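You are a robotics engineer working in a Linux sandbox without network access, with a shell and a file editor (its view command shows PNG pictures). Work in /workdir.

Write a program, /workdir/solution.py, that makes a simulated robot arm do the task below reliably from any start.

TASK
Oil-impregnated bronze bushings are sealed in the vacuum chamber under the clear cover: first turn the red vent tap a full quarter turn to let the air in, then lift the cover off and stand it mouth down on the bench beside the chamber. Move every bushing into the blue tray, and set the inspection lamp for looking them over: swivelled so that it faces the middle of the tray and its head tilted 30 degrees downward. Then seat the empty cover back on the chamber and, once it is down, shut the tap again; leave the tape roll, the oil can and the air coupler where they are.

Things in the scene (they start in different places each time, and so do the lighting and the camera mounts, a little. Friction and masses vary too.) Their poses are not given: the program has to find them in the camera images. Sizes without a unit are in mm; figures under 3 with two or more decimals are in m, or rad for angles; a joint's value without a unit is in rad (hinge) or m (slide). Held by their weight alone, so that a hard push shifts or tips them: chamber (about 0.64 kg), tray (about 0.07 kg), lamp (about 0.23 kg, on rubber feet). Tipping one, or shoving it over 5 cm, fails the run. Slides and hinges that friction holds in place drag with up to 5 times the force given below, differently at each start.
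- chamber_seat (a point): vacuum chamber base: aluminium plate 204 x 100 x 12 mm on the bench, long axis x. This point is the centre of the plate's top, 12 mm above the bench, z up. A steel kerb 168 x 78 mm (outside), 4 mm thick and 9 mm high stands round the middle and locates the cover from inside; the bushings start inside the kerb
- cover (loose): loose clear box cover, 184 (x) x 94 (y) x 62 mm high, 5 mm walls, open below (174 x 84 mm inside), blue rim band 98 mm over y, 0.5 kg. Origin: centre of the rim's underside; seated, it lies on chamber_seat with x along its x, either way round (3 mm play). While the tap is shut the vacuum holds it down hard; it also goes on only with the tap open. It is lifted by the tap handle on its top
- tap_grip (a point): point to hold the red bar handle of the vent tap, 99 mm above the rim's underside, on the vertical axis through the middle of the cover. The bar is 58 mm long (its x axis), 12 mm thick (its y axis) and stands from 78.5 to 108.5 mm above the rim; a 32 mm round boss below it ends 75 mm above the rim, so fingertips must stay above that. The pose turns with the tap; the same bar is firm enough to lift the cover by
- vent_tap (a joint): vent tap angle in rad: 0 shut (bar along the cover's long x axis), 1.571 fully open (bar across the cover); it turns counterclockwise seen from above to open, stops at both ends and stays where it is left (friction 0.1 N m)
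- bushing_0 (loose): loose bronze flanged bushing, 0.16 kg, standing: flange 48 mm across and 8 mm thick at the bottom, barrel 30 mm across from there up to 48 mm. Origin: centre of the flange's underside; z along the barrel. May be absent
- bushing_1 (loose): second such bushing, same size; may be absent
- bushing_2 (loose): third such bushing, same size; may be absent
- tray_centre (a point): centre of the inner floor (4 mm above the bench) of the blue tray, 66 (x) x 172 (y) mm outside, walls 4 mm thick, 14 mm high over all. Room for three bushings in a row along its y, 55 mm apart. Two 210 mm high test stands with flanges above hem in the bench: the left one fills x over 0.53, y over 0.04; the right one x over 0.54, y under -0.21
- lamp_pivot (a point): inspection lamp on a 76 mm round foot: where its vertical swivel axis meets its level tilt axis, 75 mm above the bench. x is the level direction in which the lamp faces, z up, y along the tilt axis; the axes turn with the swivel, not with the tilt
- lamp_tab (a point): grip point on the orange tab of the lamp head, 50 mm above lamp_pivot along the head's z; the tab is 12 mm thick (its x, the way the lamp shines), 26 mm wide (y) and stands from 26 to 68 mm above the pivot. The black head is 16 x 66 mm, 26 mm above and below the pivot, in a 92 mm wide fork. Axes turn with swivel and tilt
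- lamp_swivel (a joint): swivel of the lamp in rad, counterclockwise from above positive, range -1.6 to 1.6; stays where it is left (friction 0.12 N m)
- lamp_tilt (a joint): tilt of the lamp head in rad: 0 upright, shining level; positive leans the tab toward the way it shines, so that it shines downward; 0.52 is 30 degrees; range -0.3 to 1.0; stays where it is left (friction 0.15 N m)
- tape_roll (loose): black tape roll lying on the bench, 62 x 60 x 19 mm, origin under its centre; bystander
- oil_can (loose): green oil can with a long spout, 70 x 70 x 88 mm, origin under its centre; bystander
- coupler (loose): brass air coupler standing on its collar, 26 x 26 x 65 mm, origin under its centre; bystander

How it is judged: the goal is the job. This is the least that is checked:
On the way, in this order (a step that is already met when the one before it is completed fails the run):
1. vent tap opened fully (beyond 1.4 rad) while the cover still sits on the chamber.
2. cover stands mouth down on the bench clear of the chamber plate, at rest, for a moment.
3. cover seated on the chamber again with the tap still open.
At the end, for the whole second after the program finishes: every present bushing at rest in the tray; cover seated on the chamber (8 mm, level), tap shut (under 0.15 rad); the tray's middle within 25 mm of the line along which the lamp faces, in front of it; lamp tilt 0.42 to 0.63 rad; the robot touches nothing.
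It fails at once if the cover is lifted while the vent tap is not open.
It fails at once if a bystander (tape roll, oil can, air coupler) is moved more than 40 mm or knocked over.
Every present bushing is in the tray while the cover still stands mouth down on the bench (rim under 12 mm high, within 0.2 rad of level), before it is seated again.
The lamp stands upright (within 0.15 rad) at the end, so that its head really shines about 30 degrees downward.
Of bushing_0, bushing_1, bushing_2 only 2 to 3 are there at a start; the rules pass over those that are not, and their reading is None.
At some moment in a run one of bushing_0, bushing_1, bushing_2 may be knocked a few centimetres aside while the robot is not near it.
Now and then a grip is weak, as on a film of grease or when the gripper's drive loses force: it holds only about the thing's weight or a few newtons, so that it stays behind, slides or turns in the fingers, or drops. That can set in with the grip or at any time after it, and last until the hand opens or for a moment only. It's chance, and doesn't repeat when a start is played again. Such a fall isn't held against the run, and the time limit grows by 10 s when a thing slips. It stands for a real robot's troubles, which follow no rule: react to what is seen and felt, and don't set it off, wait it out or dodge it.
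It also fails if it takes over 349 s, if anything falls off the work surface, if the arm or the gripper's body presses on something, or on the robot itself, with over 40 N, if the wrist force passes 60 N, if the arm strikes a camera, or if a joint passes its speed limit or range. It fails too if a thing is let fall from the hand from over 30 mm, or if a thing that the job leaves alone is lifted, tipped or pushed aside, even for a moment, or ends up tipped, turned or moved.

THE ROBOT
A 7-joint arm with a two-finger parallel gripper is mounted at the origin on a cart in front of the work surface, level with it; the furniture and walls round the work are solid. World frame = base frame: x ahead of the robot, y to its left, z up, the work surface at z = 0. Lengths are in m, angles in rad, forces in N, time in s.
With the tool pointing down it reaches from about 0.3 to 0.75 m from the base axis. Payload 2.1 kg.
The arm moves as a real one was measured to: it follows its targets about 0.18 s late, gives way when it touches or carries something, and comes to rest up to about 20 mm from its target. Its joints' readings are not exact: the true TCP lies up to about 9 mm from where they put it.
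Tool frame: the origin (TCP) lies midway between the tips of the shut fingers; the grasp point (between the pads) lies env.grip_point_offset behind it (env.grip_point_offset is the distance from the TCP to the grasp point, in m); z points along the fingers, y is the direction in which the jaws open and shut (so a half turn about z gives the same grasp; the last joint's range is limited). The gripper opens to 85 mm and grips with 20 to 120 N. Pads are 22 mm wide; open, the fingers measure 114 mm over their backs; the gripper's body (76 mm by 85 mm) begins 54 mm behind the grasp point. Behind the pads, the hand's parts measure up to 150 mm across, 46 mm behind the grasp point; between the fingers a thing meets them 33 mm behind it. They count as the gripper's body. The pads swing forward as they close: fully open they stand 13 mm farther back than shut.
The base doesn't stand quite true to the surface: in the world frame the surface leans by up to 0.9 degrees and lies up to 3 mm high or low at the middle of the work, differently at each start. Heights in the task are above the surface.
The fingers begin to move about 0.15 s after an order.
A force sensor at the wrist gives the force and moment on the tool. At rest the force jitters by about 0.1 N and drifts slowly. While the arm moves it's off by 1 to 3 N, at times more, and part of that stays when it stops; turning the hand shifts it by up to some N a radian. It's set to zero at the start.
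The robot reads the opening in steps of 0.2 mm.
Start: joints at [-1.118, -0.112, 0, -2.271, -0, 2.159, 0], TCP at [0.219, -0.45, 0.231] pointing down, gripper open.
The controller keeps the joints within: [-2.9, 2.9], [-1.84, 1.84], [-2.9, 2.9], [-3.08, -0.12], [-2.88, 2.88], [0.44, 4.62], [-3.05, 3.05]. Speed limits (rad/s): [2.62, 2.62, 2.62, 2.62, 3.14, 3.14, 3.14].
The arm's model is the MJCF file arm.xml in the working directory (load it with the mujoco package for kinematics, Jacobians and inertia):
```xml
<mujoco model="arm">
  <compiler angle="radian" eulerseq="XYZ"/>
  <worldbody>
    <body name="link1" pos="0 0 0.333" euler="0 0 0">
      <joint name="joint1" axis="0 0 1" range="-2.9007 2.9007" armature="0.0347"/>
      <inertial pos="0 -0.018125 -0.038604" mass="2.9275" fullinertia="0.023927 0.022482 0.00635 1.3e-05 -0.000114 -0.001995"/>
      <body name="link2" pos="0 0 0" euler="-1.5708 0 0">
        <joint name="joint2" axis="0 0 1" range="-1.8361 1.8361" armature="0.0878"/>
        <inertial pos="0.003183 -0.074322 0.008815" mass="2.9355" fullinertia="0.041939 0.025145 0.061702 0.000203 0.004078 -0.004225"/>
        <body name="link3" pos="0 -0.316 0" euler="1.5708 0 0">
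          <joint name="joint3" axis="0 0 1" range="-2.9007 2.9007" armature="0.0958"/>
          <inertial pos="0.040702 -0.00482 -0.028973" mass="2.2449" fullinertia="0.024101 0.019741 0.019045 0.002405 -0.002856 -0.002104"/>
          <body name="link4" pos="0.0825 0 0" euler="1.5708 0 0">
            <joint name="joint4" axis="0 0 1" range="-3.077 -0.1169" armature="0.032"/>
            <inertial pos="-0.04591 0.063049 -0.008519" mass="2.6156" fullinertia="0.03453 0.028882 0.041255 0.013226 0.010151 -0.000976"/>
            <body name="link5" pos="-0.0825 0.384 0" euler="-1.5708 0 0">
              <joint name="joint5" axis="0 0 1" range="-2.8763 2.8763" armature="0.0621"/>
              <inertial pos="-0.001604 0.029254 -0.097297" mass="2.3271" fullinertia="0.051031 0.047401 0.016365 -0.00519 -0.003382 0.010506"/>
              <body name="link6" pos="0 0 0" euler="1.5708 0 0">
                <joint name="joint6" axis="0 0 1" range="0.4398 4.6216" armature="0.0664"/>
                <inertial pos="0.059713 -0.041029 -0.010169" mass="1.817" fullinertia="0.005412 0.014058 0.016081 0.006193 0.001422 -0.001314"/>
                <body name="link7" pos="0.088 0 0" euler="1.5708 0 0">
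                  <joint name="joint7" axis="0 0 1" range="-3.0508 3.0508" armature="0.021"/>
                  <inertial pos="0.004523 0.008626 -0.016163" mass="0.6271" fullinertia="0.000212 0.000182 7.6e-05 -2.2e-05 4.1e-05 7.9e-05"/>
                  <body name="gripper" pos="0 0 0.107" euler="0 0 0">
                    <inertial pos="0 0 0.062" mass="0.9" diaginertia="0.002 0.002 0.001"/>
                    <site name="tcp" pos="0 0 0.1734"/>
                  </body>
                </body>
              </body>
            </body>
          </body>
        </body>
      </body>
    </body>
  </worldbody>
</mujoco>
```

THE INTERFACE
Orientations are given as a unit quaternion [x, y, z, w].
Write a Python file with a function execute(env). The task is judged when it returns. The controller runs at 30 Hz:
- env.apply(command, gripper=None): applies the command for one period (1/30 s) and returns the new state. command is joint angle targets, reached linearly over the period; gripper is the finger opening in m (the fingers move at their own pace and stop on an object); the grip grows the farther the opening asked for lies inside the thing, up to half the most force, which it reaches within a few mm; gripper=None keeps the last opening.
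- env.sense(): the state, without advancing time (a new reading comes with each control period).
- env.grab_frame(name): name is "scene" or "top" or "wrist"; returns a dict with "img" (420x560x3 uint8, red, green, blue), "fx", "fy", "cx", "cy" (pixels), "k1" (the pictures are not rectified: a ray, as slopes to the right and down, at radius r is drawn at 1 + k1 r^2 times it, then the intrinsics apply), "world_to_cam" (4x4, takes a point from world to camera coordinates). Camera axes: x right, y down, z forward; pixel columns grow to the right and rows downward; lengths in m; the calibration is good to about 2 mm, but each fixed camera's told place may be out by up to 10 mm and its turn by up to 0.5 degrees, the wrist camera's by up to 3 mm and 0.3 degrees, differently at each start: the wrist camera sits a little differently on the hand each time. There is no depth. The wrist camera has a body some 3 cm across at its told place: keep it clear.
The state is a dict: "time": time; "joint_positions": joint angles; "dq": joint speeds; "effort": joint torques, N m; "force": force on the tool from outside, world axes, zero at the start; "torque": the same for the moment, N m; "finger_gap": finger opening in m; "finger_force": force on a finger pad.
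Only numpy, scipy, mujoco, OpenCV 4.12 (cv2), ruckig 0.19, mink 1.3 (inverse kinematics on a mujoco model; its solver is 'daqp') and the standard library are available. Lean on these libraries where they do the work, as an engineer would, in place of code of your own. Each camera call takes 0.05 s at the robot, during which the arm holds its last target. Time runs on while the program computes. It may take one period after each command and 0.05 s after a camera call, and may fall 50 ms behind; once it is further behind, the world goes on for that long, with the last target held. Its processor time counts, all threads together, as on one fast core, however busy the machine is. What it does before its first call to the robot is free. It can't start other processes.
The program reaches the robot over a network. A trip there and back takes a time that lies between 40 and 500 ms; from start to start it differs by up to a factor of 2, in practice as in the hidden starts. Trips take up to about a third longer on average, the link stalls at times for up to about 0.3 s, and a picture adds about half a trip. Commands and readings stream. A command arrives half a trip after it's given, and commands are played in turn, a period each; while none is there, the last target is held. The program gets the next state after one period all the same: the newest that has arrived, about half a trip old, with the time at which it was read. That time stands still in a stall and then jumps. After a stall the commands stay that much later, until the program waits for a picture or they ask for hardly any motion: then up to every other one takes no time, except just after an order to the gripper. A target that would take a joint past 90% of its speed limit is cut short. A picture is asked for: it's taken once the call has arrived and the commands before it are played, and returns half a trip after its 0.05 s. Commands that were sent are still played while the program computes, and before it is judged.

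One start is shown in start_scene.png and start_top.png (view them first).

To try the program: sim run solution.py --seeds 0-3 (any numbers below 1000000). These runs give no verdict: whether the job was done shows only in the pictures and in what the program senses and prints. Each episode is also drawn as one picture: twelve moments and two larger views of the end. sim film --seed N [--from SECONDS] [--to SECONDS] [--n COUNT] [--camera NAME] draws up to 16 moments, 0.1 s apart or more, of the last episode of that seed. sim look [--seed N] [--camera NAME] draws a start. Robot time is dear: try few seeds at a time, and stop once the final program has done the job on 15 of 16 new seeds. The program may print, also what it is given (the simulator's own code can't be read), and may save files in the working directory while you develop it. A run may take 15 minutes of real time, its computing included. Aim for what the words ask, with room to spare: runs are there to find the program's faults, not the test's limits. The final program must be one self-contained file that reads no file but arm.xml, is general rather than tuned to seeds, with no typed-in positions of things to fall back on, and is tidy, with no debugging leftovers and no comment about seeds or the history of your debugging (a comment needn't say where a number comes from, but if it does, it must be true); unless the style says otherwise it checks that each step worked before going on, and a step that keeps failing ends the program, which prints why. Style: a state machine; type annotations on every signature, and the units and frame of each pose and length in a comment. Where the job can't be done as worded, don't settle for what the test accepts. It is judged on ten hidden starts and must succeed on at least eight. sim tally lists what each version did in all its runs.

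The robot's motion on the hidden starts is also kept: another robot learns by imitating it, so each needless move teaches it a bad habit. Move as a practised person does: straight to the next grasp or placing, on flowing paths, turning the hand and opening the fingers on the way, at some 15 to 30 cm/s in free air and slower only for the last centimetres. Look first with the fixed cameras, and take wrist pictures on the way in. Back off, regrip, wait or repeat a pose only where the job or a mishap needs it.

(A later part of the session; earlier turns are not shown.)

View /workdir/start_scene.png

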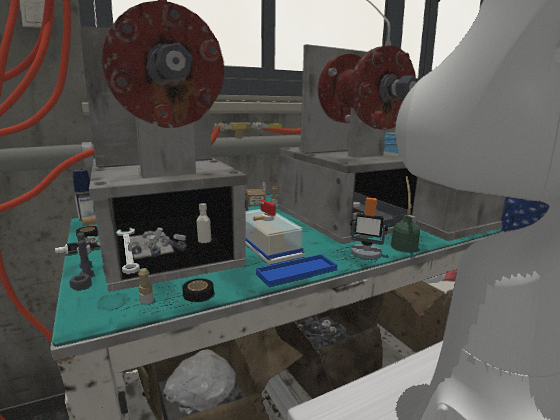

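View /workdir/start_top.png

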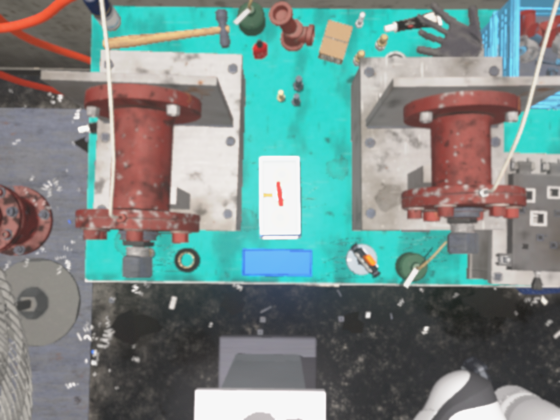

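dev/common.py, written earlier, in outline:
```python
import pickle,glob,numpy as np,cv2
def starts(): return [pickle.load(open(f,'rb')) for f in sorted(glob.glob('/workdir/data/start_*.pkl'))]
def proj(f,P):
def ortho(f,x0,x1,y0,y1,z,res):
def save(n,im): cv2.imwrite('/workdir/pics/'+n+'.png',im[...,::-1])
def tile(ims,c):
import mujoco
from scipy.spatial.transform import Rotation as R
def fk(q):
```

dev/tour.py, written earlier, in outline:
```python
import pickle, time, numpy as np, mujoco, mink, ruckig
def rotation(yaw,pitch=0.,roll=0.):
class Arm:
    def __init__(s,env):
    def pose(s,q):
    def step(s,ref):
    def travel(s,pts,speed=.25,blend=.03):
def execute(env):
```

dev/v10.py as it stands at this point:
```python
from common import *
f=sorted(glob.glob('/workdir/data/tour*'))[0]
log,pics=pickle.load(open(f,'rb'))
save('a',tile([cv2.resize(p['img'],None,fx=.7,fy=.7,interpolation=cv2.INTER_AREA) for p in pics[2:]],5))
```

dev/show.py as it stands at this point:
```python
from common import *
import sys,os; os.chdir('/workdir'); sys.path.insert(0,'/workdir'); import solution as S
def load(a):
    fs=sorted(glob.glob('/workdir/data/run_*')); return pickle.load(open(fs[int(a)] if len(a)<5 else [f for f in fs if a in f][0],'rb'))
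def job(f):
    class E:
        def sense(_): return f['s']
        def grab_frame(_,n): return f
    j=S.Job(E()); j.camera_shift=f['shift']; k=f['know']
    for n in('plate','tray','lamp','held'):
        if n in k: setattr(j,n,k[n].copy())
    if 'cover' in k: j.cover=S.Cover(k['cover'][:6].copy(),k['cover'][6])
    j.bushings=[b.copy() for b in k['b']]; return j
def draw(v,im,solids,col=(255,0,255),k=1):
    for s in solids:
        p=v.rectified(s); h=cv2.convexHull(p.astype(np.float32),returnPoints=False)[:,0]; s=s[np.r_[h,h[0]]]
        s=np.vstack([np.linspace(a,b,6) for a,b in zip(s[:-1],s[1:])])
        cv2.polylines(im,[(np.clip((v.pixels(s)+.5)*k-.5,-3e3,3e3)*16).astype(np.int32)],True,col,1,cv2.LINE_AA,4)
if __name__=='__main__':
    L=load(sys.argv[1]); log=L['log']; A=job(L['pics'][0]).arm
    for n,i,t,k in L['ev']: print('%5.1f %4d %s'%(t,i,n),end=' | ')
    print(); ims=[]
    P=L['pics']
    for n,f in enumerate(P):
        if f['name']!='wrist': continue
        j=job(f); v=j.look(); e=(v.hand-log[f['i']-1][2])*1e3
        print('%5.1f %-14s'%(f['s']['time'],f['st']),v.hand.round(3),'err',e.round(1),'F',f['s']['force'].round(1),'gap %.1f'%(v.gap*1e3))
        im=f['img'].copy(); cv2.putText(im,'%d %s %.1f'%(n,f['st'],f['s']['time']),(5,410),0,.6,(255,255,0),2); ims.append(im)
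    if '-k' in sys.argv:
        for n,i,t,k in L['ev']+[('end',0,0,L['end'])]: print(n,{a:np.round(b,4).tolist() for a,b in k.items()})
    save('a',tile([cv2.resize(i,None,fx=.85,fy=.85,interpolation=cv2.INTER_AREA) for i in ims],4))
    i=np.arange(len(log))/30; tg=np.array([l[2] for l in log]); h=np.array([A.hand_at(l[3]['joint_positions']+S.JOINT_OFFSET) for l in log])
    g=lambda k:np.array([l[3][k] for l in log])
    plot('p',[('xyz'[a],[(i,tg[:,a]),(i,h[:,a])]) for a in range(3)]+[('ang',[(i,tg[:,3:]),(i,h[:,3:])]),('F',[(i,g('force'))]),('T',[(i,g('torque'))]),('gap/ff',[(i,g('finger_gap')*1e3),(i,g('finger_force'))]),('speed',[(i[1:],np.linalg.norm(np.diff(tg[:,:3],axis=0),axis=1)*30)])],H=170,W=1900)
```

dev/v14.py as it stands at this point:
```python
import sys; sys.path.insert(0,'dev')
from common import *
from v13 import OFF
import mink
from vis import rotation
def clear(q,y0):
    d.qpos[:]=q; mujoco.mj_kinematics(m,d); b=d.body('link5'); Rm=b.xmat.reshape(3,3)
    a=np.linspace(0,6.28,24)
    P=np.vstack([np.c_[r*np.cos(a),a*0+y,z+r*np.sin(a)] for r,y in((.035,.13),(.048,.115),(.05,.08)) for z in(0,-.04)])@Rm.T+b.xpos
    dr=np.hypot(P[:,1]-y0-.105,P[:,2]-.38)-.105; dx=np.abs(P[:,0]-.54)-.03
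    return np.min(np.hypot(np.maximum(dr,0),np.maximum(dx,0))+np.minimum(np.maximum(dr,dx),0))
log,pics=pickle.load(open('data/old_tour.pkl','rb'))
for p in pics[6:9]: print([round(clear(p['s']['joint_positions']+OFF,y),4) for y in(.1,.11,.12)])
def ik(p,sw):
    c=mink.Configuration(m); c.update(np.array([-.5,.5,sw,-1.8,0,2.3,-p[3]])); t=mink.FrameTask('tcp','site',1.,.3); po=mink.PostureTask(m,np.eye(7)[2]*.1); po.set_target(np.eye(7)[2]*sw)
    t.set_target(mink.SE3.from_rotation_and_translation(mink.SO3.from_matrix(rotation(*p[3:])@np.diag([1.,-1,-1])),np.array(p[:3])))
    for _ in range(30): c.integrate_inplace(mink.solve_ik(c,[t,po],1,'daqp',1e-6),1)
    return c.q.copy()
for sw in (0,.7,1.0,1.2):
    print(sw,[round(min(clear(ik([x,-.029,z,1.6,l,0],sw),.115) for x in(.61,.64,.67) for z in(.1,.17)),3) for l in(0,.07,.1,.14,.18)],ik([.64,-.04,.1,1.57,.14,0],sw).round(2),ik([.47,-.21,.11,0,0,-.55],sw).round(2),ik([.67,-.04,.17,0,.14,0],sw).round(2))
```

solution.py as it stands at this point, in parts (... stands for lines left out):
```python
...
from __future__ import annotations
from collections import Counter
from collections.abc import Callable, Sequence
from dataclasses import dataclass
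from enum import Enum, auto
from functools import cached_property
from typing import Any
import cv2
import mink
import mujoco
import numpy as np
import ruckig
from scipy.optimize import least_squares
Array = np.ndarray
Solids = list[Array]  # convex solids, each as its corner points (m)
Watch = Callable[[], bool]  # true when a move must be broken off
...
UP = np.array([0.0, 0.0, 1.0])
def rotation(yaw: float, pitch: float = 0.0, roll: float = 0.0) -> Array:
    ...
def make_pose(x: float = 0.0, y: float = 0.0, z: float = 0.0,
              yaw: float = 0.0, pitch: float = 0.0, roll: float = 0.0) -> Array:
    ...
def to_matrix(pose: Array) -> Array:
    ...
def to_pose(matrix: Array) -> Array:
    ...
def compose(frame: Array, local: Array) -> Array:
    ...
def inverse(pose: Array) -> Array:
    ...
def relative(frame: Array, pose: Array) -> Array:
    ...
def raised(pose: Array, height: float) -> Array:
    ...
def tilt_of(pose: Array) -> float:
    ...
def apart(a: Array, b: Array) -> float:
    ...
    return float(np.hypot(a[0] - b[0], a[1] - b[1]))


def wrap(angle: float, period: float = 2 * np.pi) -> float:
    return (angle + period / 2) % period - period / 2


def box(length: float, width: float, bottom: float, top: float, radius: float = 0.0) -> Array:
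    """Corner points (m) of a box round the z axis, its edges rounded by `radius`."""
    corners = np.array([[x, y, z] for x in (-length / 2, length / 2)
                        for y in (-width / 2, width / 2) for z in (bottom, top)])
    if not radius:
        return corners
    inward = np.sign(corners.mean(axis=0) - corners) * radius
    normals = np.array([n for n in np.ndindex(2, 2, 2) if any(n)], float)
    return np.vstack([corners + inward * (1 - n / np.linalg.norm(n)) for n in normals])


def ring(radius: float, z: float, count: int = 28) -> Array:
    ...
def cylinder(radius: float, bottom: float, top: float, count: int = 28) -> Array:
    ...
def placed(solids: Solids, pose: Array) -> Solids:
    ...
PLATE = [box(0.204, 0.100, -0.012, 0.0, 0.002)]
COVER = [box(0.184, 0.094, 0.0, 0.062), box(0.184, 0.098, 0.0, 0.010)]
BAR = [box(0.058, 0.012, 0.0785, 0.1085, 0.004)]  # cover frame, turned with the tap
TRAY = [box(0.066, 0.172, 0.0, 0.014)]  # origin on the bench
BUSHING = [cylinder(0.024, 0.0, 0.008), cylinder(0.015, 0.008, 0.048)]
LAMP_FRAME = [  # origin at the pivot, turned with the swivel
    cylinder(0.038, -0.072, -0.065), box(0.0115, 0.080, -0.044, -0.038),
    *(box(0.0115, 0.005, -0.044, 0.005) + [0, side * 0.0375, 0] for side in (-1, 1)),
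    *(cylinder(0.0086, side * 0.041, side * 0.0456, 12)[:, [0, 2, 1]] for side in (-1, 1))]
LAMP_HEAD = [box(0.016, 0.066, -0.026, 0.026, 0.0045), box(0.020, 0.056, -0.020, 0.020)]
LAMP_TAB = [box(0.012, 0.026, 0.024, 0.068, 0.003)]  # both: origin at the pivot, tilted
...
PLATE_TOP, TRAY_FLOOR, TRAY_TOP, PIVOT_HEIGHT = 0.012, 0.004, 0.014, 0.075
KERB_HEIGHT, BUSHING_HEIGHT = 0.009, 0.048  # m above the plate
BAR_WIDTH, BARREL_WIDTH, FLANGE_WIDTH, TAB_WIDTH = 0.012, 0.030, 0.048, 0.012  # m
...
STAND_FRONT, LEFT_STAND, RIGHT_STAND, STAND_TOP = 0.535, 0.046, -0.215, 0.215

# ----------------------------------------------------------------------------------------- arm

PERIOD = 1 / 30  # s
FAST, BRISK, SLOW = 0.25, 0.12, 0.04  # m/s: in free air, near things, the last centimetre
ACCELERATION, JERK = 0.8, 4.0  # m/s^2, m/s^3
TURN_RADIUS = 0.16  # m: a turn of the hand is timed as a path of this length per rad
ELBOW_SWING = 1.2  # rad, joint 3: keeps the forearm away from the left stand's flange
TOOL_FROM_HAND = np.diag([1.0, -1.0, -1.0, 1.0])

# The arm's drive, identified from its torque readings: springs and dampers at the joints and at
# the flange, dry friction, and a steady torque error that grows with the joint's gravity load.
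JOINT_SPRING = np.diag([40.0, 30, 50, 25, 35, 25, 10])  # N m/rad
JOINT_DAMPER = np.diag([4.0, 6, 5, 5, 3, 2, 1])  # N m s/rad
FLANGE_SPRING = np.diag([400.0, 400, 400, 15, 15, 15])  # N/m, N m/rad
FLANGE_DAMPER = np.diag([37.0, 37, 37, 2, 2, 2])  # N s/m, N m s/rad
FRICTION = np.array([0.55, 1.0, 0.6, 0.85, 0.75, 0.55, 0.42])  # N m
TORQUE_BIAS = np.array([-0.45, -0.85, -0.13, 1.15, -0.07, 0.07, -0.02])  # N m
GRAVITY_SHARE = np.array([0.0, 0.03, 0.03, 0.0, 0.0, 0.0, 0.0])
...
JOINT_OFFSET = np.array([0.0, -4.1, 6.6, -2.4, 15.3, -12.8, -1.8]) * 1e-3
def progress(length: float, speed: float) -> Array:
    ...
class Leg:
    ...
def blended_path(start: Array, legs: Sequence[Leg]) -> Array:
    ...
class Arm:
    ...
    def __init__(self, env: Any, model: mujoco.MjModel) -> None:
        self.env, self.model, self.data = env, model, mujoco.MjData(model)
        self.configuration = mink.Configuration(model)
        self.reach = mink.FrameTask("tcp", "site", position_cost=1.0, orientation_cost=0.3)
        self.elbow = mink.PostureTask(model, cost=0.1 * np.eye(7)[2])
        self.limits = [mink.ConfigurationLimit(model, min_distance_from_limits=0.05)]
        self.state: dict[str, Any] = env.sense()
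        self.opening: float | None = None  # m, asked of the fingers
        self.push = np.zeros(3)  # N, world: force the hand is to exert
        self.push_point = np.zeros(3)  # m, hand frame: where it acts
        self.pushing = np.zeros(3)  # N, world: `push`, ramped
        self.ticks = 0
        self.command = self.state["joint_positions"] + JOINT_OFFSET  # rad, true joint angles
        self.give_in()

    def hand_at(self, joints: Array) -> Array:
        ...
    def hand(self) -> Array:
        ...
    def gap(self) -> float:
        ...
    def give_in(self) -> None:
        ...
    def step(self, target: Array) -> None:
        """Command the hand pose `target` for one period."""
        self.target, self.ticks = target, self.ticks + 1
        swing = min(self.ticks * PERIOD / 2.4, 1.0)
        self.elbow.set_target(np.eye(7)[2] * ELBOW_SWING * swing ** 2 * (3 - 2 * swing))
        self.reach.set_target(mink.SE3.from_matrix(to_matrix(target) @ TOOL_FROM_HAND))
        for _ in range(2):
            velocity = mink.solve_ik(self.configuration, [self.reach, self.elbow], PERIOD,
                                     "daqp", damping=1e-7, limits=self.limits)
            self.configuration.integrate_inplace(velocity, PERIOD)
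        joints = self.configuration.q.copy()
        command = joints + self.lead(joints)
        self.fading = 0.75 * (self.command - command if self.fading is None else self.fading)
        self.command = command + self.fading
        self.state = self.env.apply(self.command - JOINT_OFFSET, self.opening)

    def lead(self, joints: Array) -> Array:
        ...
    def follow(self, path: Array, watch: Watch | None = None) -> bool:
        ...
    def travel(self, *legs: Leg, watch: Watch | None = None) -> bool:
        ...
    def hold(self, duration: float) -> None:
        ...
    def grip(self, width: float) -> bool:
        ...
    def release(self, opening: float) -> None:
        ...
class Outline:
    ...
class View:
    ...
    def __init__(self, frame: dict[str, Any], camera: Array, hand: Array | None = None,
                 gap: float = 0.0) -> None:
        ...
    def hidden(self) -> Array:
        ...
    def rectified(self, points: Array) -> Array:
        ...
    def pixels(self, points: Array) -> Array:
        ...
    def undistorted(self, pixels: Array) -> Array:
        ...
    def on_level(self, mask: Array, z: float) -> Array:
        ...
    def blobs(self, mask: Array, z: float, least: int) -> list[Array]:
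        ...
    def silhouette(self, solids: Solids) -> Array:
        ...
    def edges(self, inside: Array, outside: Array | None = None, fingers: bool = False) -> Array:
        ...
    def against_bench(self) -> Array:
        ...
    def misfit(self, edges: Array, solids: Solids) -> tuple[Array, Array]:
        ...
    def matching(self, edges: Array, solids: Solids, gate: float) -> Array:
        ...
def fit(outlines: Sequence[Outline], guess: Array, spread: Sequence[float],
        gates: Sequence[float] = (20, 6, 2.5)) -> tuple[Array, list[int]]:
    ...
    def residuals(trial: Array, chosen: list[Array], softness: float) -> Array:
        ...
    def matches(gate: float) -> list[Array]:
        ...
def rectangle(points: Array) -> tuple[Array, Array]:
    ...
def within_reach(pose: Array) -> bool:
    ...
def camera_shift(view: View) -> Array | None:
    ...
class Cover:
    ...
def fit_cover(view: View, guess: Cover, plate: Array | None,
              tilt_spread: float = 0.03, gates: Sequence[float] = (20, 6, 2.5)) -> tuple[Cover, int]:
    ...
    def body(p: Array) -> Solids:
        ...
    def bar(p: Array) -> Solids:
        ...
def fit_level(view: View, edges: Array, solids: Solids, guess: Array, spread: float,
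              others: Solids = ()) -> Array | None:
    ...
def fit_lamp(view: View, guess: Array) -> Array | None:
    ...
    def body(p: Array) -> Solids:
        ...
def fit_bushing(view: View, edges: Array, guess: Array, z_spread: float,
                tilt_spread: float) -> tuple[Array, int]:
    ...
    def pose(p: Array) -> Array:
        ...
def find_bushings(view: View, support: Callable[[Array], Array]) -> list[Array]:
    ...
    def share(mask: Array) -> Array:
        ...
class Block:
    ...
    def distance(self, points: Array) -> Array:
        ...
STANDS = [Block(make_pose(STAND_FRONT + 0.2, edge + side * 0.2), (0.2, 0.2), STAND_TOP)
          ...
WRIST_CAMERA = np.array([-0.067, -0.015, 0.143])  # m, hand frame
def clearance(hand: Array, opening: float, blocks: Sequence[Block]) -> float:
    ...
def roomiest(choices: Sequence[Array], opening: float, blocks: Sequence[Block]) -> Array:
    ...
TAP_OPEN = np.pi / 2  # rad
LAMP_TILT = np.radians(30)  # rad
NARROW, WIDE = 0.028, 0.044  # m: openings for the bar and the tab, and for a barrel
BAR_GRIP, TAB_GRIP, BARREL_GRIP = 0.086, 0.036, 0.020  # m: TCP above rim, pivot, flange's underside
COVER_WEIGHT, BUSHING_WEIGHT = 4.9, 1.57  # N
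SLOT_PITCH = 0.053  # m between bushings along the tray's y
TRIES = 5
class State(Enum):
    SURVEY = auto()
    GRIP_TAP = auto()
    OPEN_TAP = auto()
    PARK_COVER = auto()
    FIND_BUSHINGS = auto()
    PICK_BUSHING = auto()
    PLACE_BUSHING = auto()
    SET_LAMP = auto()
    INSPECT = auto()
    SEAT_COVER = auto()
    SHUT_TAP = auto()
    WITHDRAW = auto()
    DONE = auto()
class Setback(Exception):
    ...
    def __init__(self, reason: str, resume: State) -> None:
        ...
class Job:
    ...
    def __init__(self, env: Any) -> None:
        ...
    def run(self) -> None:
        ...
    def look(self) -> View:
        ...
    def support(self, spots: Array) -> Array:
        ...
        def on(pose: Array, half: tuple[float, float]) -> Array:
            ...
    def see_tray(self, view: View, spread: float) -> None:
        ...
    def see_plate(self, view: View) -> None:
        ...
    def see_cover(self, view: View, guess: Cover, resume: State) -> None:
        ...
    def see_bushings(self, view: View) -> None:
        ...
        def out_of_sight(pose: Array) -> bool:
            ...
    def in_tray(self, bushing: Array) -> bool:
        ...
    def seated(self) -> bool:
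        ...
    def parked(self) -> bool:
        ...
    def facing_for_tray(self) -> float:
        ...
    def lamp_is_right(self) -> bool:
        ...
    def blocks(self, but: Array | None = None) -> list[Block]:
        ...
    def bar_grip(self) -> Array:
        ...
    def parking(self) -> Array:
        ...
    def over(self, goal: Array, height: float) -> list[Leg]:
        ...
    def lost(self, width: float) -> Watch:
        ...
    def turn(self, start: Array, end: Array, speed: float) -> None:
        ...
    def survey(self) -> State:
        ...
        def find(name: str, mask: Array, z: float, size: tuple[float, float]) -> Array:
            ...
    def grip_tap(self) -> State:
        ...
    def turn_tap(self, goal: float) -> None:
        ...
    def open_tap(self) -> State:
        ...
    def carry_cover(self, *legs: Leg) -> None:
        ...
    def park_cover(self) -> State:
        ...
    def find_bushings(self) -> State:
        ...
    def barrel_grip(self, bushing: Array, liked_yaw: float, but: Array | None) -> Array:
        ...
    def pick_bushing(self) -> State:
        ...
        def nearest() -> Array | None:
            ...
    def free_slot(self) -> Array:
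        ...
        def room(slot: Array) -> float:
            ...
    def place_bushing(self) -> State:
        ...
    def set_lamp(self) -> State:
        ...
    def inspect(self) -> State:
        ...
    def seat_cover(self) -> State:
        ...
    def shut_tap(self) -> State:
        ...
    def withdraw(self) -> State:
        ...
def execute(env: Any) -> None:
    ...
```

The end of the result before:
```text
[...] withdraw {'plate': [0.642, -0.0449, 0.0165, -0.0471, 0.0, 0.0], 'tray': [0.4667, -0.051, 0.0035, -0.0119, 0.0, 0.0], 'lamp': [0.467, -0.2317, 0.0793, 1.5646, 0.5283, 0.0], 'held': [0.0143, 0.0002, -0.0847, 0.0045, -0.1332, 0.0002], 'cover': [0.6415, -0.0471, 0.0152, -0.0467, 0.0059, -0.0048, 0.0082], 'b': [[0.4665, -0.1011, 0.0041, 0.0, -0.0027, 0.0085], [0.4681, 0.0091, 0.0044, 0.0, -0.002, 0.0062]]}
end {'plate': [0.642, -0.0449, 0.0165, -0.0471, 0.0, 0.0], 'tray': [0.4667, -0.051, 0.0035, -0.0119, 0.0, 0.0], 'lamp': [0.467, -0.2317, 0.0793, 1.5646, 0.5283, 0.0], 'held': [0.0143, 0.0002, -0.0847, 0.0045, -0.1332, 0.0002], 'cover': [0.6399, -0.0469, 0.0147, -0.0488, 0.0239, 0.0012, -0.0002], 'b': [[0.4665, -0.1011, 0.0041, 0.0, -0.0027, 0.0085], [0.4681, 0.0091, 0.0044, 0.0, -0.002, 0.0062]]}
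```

```bash
cd /workdir; python - <<'E'
s=open('solution.py').read()
s=s.replace("ELBOW_SWING = 1.2  # rad, joint 3: keeps the forearm away from the left stand's flange","""# Joints 1 to 3 (rad) stay near this posture, whose elbow is swung out to the right: that keeps the
# forearm away from the left stand's flange.
ELBOW_OUT = np.array([-1.0, 1.0, 1.25, 0.0, 0.0, 0.0, 0.0])""")
s=s.replace("cost=0.1 * np.eye(7)[2])","cost=[0.004, 0.008, 0.004, 0, 0, 0, 0])")
s=s.replace("""        self.ticks = 0
""","""        self.ticks = 0
        self.start = self.state["joint_positions"].copy()  # rad
""")
s=s.replace("self.elbow.set_target(np.eye(7)[2] * ELBOW_SWING * swing ** 2 * (3 - 2 * swing))","self.elbow.set_target(self.start + (ELBOW_OUT - self.start) * swing ** 2 * (3 - 2 * swing))")
open('solution.py','w').write(s)
E
cd dev; cat > v17.py <<'E'
from show import *
from v14 import clear
L=load('1799219911066'); log=L['log']; A=job(L['pics'][0]).arm; A.env.apply=lambda u,g:A.state
Q=[];U=[];E=[]
for n,l in enumerate(log):
    A.step(l[2]); Q.append(A.joints); U.append(A.command); E.append(np.abs(A.hand_at(A.joints)-l[2])[:3].max())
Q=np.array(Q);U=np.array(U); i=np.arange(len(Q))/30; print(max(E))
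old=np.array([l[1] for l in log])
plot('p',[('q',[(i,Q)]),('dq',[(i[1:],np.diff(Q,axis=0)*30)]),('du',[(i[1:],np.diff(U,axis=0)*30)]),('old dq',[(i[1:],np.diff(old,axis=0)*30)]),('clear',[(i,np.minimum([clear(q,.095) for q in Q],.1)),(i,np.minimum([clear(q,.095) for q in old],.1))])],H=260)
E
sed -i 's/^log,pics=pickle/if __name__!="__main__": raise_=0\nlog,pics=pickle/' v14.py; python - <<'E'
s=open('v14.py').read(); s=s[:s.index('if __name__!=')]; open('v14.py','w').write(s)
E
python v17.py
cat > v18.py <<'E'
from common import *
from tour import KQ,KX,DQ,DX
def dyn(q,dq):
    d.qpos[:]=q; d.qvel[:]=0; mujoco.mj_forward(m,d); g=d.qfrc_bias.copy(); d.qvel[:]=dq; mujoco.mj_forward(m,d); J=np.zeros((6,7)); mujoco.mj_jacBody(m,d,J[:3],J[3:],m.body('gripper').id)
    M=np.zeros((7,7))
    for j in range(7): mujoco.mj_mulM(m,d,M[j],np.eye(7)[j])
    return J,d.qfrc_bias.copy(),M,g
def rows(states,free,statics):
    t=np.array([s['time'] for s in states]); q,dq,ef=[np.array([s[k] for s in states]) for k in('joint_positions','dq','effort')]
    off=[]
    for u,s in statics:
        J,b,M,g=dyn(s['joint_positions'],0); off.append(s['effort']-g-(KQ+J.T@KX@J)@(u-s['joint_positions'])+(DQ+J.T@DX@J)@s['dq'])
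    off=np.median(off,0); out=[]
    for n in range(3,len(t)-3):
        if free[n] and 0.17<t[n+3]-t[n-3]<0.23 and np.diff(t[n-3:n+4]).min()>0:
            acc=np.polyfit(t[n-2:n+3]-t[n],dq[n-2:n+3],1)[0]; J,b,M,g=dyn(q[n],dq[n]); out.append((ef[n]-off-b-M@acc,dq[n],q[n],g,acc))
    return out
D=[]
for f in sorted(glob.glob('/workdir/data/tour*')):
    log,pics=pickle.load(open(f,'rb')); D+=rows([l[3] for l in log],[1]*len(log),[(log[p['i']-1][0],p['s']) for p in pics[2:]])
for f in sorted(glob.glob('/workdir/data/run_*')):
    L=pickle.load(open(f,'rb')); log=L['log']; ff=np.array([l[3]['finger_force'] for l in log])
    D+=rows([l[3] for l in log],np.convolve(ff,np.ones(9),'same')<1,[(log[p['i']-1][0],p['s']) for p in L['pics'][1:]])
y,v,q,g,acc=map(np.array,zip(*D)); ims=[]
for j in range(7):
    s=abs(v[:,j])>.012; sg=np.sign(v[s,j])
    F={'sign':sg,'1':sg*0+1,'v':v[s,j],'g':g[s,j],'q':q[s,j],'|g|s':abs(g[s,j])*sg,'acc':acc[s,j],'tanh':np.tanh(v[s,j]/.1)}
    for keys in (['sign','1'],['sign','1','g','v'],['sign','1','g','v','q'],list(F)):
        A=np.c_[tuple(F[k] for k in keys)]; x=np.linalg.lstsq(A,y[s,j],rcond=1e-4)[0]; print(j,s.sum(),dict(zip(keys,x.round(3).tolist())),'sd %.3f'%(A@x-y[s,j]).std())
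    im=np.full((400,480,3),255,np.uint8); yy=y[:,j]-x[1]-x[3]*g[:,j]-x[4]*q[:,j]
    for a in(-1,-.5,0,.5,1): cv2.line(im,(0,int(200-a*130)),(480,int(200-a*130)),(200,200,200))
    for a,b in zip(v[:,j],yy): cv2.circle(im,(int(240+a*500),int(200-b*130)),1,(200,0,0))
    ims.append(im)
save('b',tile(ims,4))
E
python v18.py
```

View /workdir/pics/p.png

View /workdir/pics/b.png

```text
0.01502400135937601
0 1852 {'sign': 0.896, '1': -0.382} sd 0.276
0 1852 {'sign': 0.845, '1': -0.388, 'g': 0.0, 'v': 0.28} sd 0.273
0 1852 {'sign': 0.837, '1': -0.911, 'g': -0.0, 'v': 0.246, 'q': -0.574} sd 0.235
0 1852 {'sign': 0.815, '1': -0.867, 'v': 0.29, 'g': -0.0, 'q': -0.52, '|g|s': 0.0, 'acc': 0.131, 'tanh': -0.013} sd 0.216
1 2014 {'sign': 1.26, '1': -1.545} sd 0.431
1 2014 {'sign': 1.219, '1': -0.452, 'g': 0.039, 'v': 0.109} sd 0.232
1 2014 {'sign': 1.198, '1': -0.181, 'g': 0.053, 'v': 0.099, 'q': 0.5} sd 0.207
1 2014 {'sign': 1.104, '1': -0.238, 'v': 0.168, 'g': 0.052, 'q': 0.515, '|g|s': 0.003, 'acc': 0.056, 'tanh': -0.02} sd 0.194
2 380 {'sign': 0.69, '1': -0.012} sd 0.323
2 380 {'sign': 0.889, '1': -0.259, 'g': 0.057, 'v': 0.247} sd 0.220
2 380 {'sign': 0.81, '1': -0.078, 'g': 0.065, 'v': 0.299, 'q': -0.272} sd 0.206
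2 380 {'sign': 0.476, '1': -0.009, 'v': 0.028, 'g': 0.059, 'q': -0.286, '|g|s': 0.027, 'acc': 0.055, 'tanh': 0.323} sd 0.186
3 1944 {'sign': 1.082, '1': 1.089} sd 0.210
3 1944 {'sign': 1.084, '1': 0.257, 'g': 0.038, 'v': 0.021} sd 0.190
3 1944 {'sign': 1.077, '1': 0.624, 'g': 0.039, 'v': 0.047, 'q': 0.195} sd 0.177
3 1944 {'sign': 1.076, '1': 0.717, 'v': 0.032, 'g': 0.04, 'q': 0.25, '|g|s': -0.001, 'acc': 0.112, 'tanh': 0.005} sd 0.143
4 2002 {'sign': 0.877, '1': -0.076} sd 0.081
4 2002 {'sign': 0.853, '1': -0.128, 'g': 0.076, 'v': 0.064} sd 0.075
4 2002 {'sign': 0.854, '1': -0.135, 'g': 0.078, 'v': 0.064, 'q': -0.021} sd 0.075
4 2002 {'sign': 0.851, '1': -0.159, 'v': 0.064, 'g': 0.128, 'q': 0.013, '|g|s': -0.011, 'acc': 0.015, 'tanh': 0.004} sd 0.069
5 1939 {'sign': 0.556, '1': 0.059} sd 0.089
5 1939 {'sign': 0.546, '1': -0.185, 'g': 0.103, 'v': 0.051} sd 0.086
5 1939 {'sign': 0.546, '1': -0.127, 'g': 0.133, 'v': 0.049, 'q': -0.061} sd 0.085
5 1939 {'sign': 0.538, '1': -0.193, 'v': 0.059, 'g': 0.15, 'q': -0.047, '|g|s': 0.008, 'acc': 0.014, 'tanh': -0.02} sd 0.083
6 2360 {'sign': 0.563, '1': -0.048} sd 0.070
6 2360 {'sign': 0.537, '1': -0.046, 'g': -0.992, 'v': 0.035} sd 0.067
6 2360 {'sign': 0.534, '1': -0.062, 'g': -0.528, 'v': 0.036, 'q': -0.029} sd 0.063
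6 2360 {'sign': 0.532, '1': -0.051, 'v': 0.048, 'g': 1.126, 'q': -0.009, '|g|s': -1.757, 'acc': 0.022, 'tanh': -0.021} sd 0.039
```

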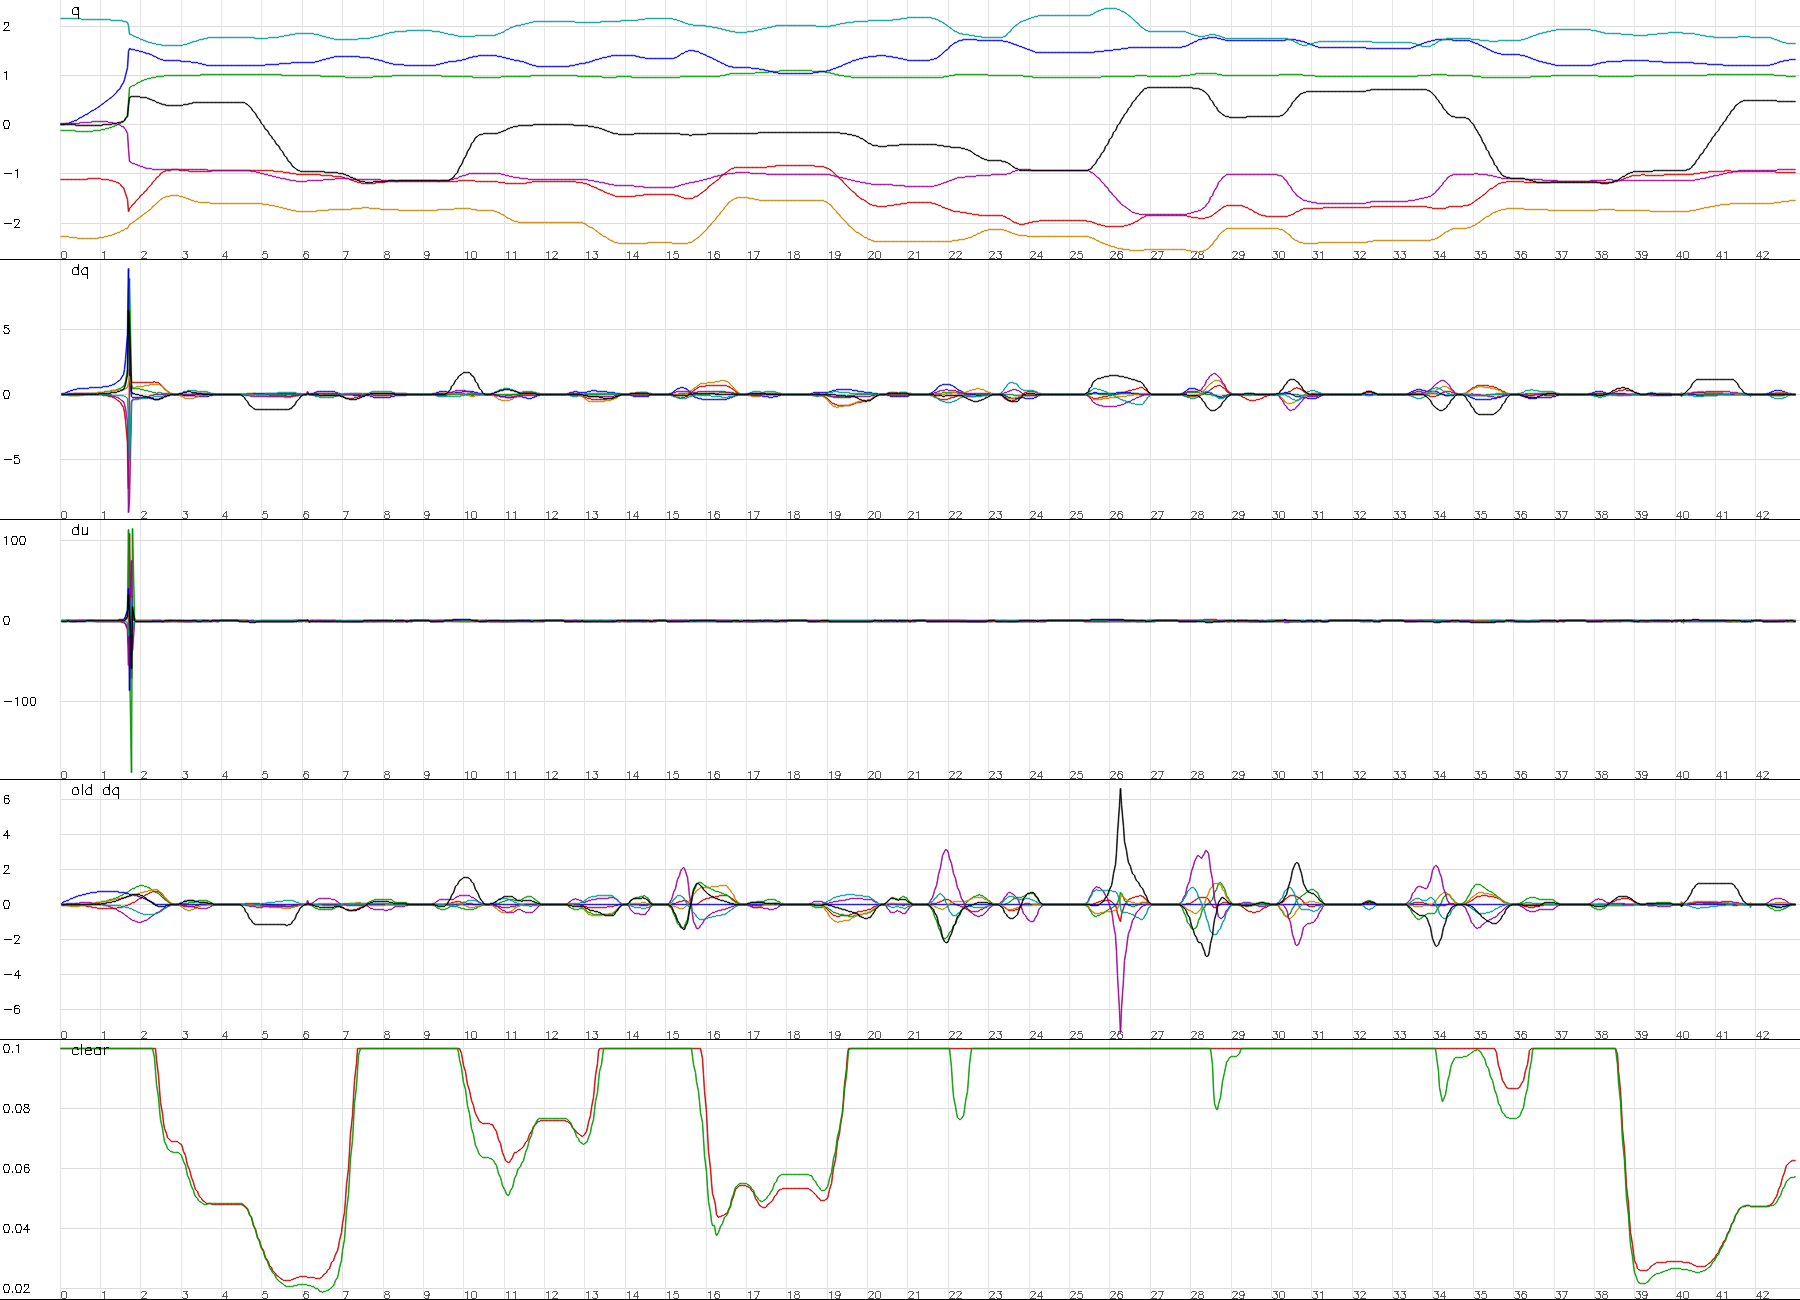

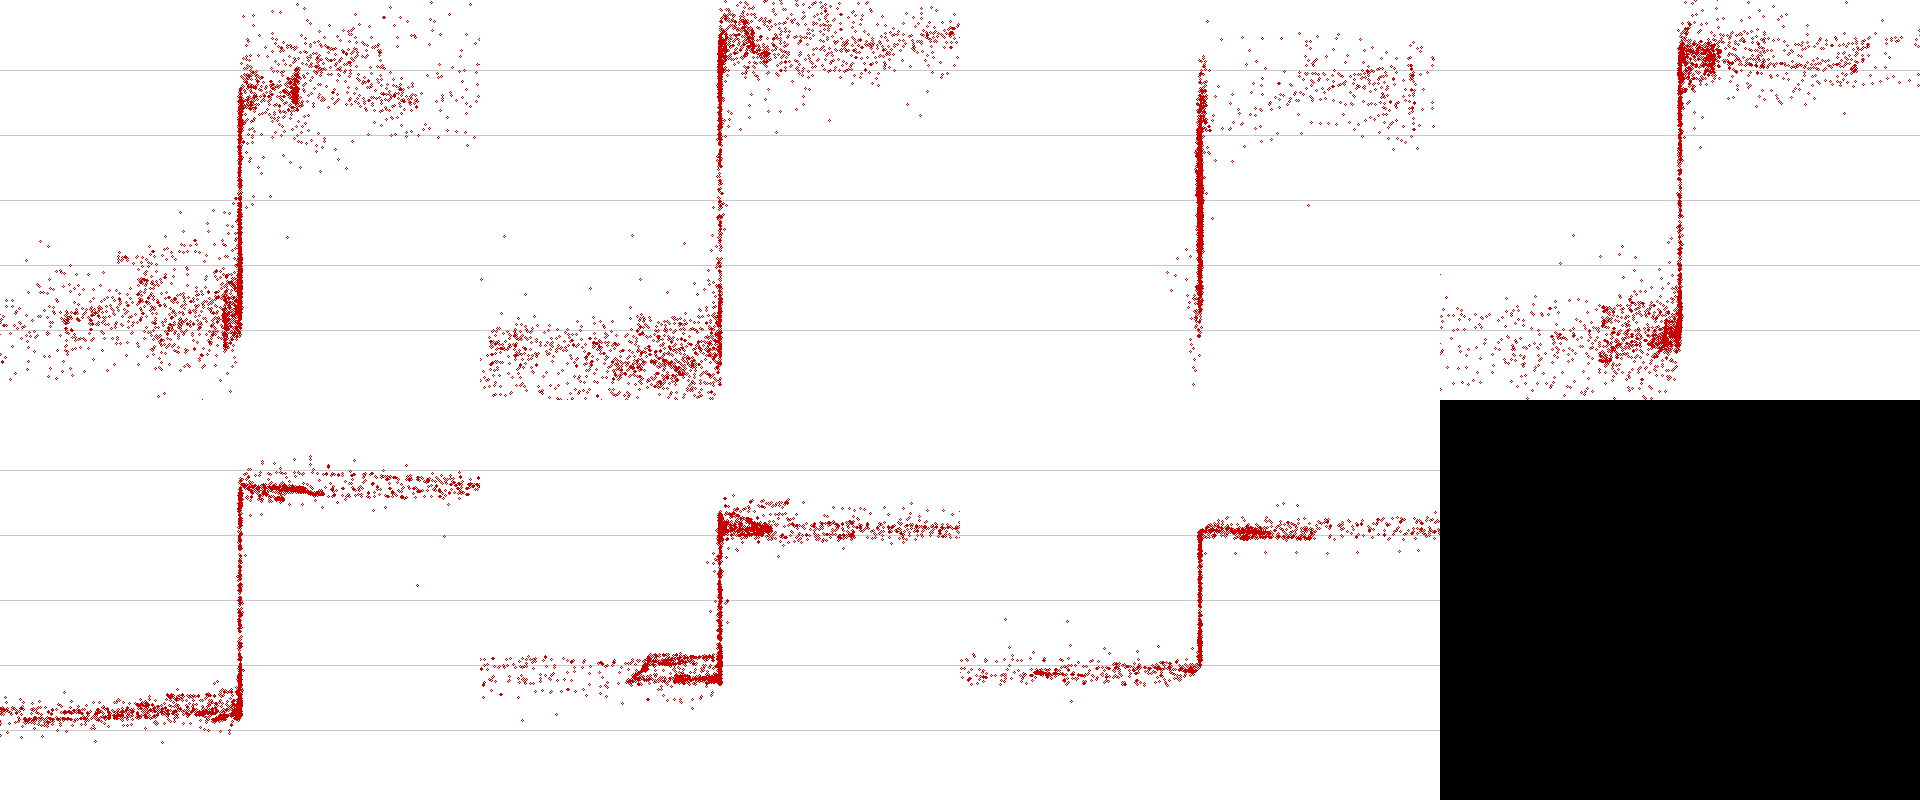

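```bash
cd /workdir; python - <<'E'
s=open('solution.py').read()
s=s.replace("cost=[0.004, 0.008, 0.004, 0, 0, 0, 0])","cost=0.0)")
s=s.replace("""        self.start = self.state["joint_positions"].copy()  # rad
""","")
s=s.replace("""        swing = min(self.ticks * PERIOD / 2.4, 1.0)
        self.elbow.set_target(self.start + (ELBOW_OUT - self.start) * swing ** 2 * (3 - 2 * swing))
""","""        # At first joint 3 alone leads the elbow out, since the shoulder starts near its singularity.
        swing, rest = ease(self.ticks * PERIOD / 2.4), ease(self.ticks * PERIOD - 1.7)
        self.elbow.set_target(ELBOW_OUT * [1, 1, swing, 0, 0, 0, 0])
        self.elbow.set_cost(0.004 * np.array([rest, 1.3 * rest, 1, 0, 0, 0, 0]))
""")
s=s.replace('''def box(length''','''def ease(share: float) -> float:
    """A smooth step from 0 to 1 as `share` goes from 0 to 1."""
    share = min(max(share, 0.0), 1.0)
    return share ** 2 * (3 - 2 * share)


def box(length''',1)
open('solution.py','w').write(s)
E
cd dev; python v17.py
cat > v19.py <<'E'
from common import *
from tour import KQ,KX,DQ,DX
def grav(q,vec):
    m.opt.gravity[:]=vec; d.qpos[:]=q; d.qvel[:]=0; mujoco.mj_forward(m,d); m.opt.gravity[:]=[0,0,-9.81]; return d.qfrc_bias.copy()
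for f in sorted(glob.glob('/workdir/data/tour*')):
    log,pics=pickle.load(open(f,'rb')); A=[];b=[]
    for p in pics[2:]:
        s=p['s'];q=s['joint_positions']
        if abs(s['dq']).max()>.02: continue
        g=grav(q,[0,0,-9.81]); J=np.zeros((6,7)); mujoco.mj_jacBody(m,d,J[:3],J[3:],m.body('gripper').id)
        b.append(s['effort']-g-(KQ+J.T@KX@J)@(log[p['i']-1][0]-q)); A.append(np.c_[grav(q,[9.81,0,0]),grav(q,[0,9.81,0]),np.eye(7)])
    A=np.vstack(A);b=np.array(b); x=np.linalg.lstsq(A,b.ravel(),rcond=None)[0]; print(len(b),x,b.std(0),(A@x-b.ravel()).reshape(-1,7).std(0))
E
python v19.py
```

View /workdir/pics/p.png

```text
7.32913229095078e-05
20 [ 0.015   0.0047  0.0262  0.2706 -0.0291 -0.0302  0.0044 -0.0215  0.0392] [0.0766 0.0678 0.0894 0.0608 0.0155 0.0114 0.0177] [0.0244 0.0447 0.0533 0.0252 0.0158 0.0143 0.0176]
21 [-0.0125  0.0013  0.0788  0.2395  0.0186 -0.0504  0.0047 -0.0268  0.0427] [0.0613 0.0627 0.0508 0.069  0.0108 0.0167 0.0202] [0.0193 0.0406 0.0437 0.0533 0.0131 0.016  0.0202]
20 [ 0.0008  0.0131  0.0787  0.2073  0.024  -0.0565  0.006  -0.0286  0.0394] [0.1053 0.0722 0.0418 0.0501 0.0088 0.0138 0.0198] [0.0459 0.0436 0.0473 0.0267 0.0141 0.0183 0.0199]
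20 [-0.0088 -0.0015  0.0454  0.2486 -0.0121 -0.0289  0.0063 -0.0222  0.0401] [0.0518 0.0637 0.043  0.0502 0.0137 0.0189 0.0202] [0.0187 0.0553 0.0463 0.0304 0.0141 0.0176 0.0203]
```

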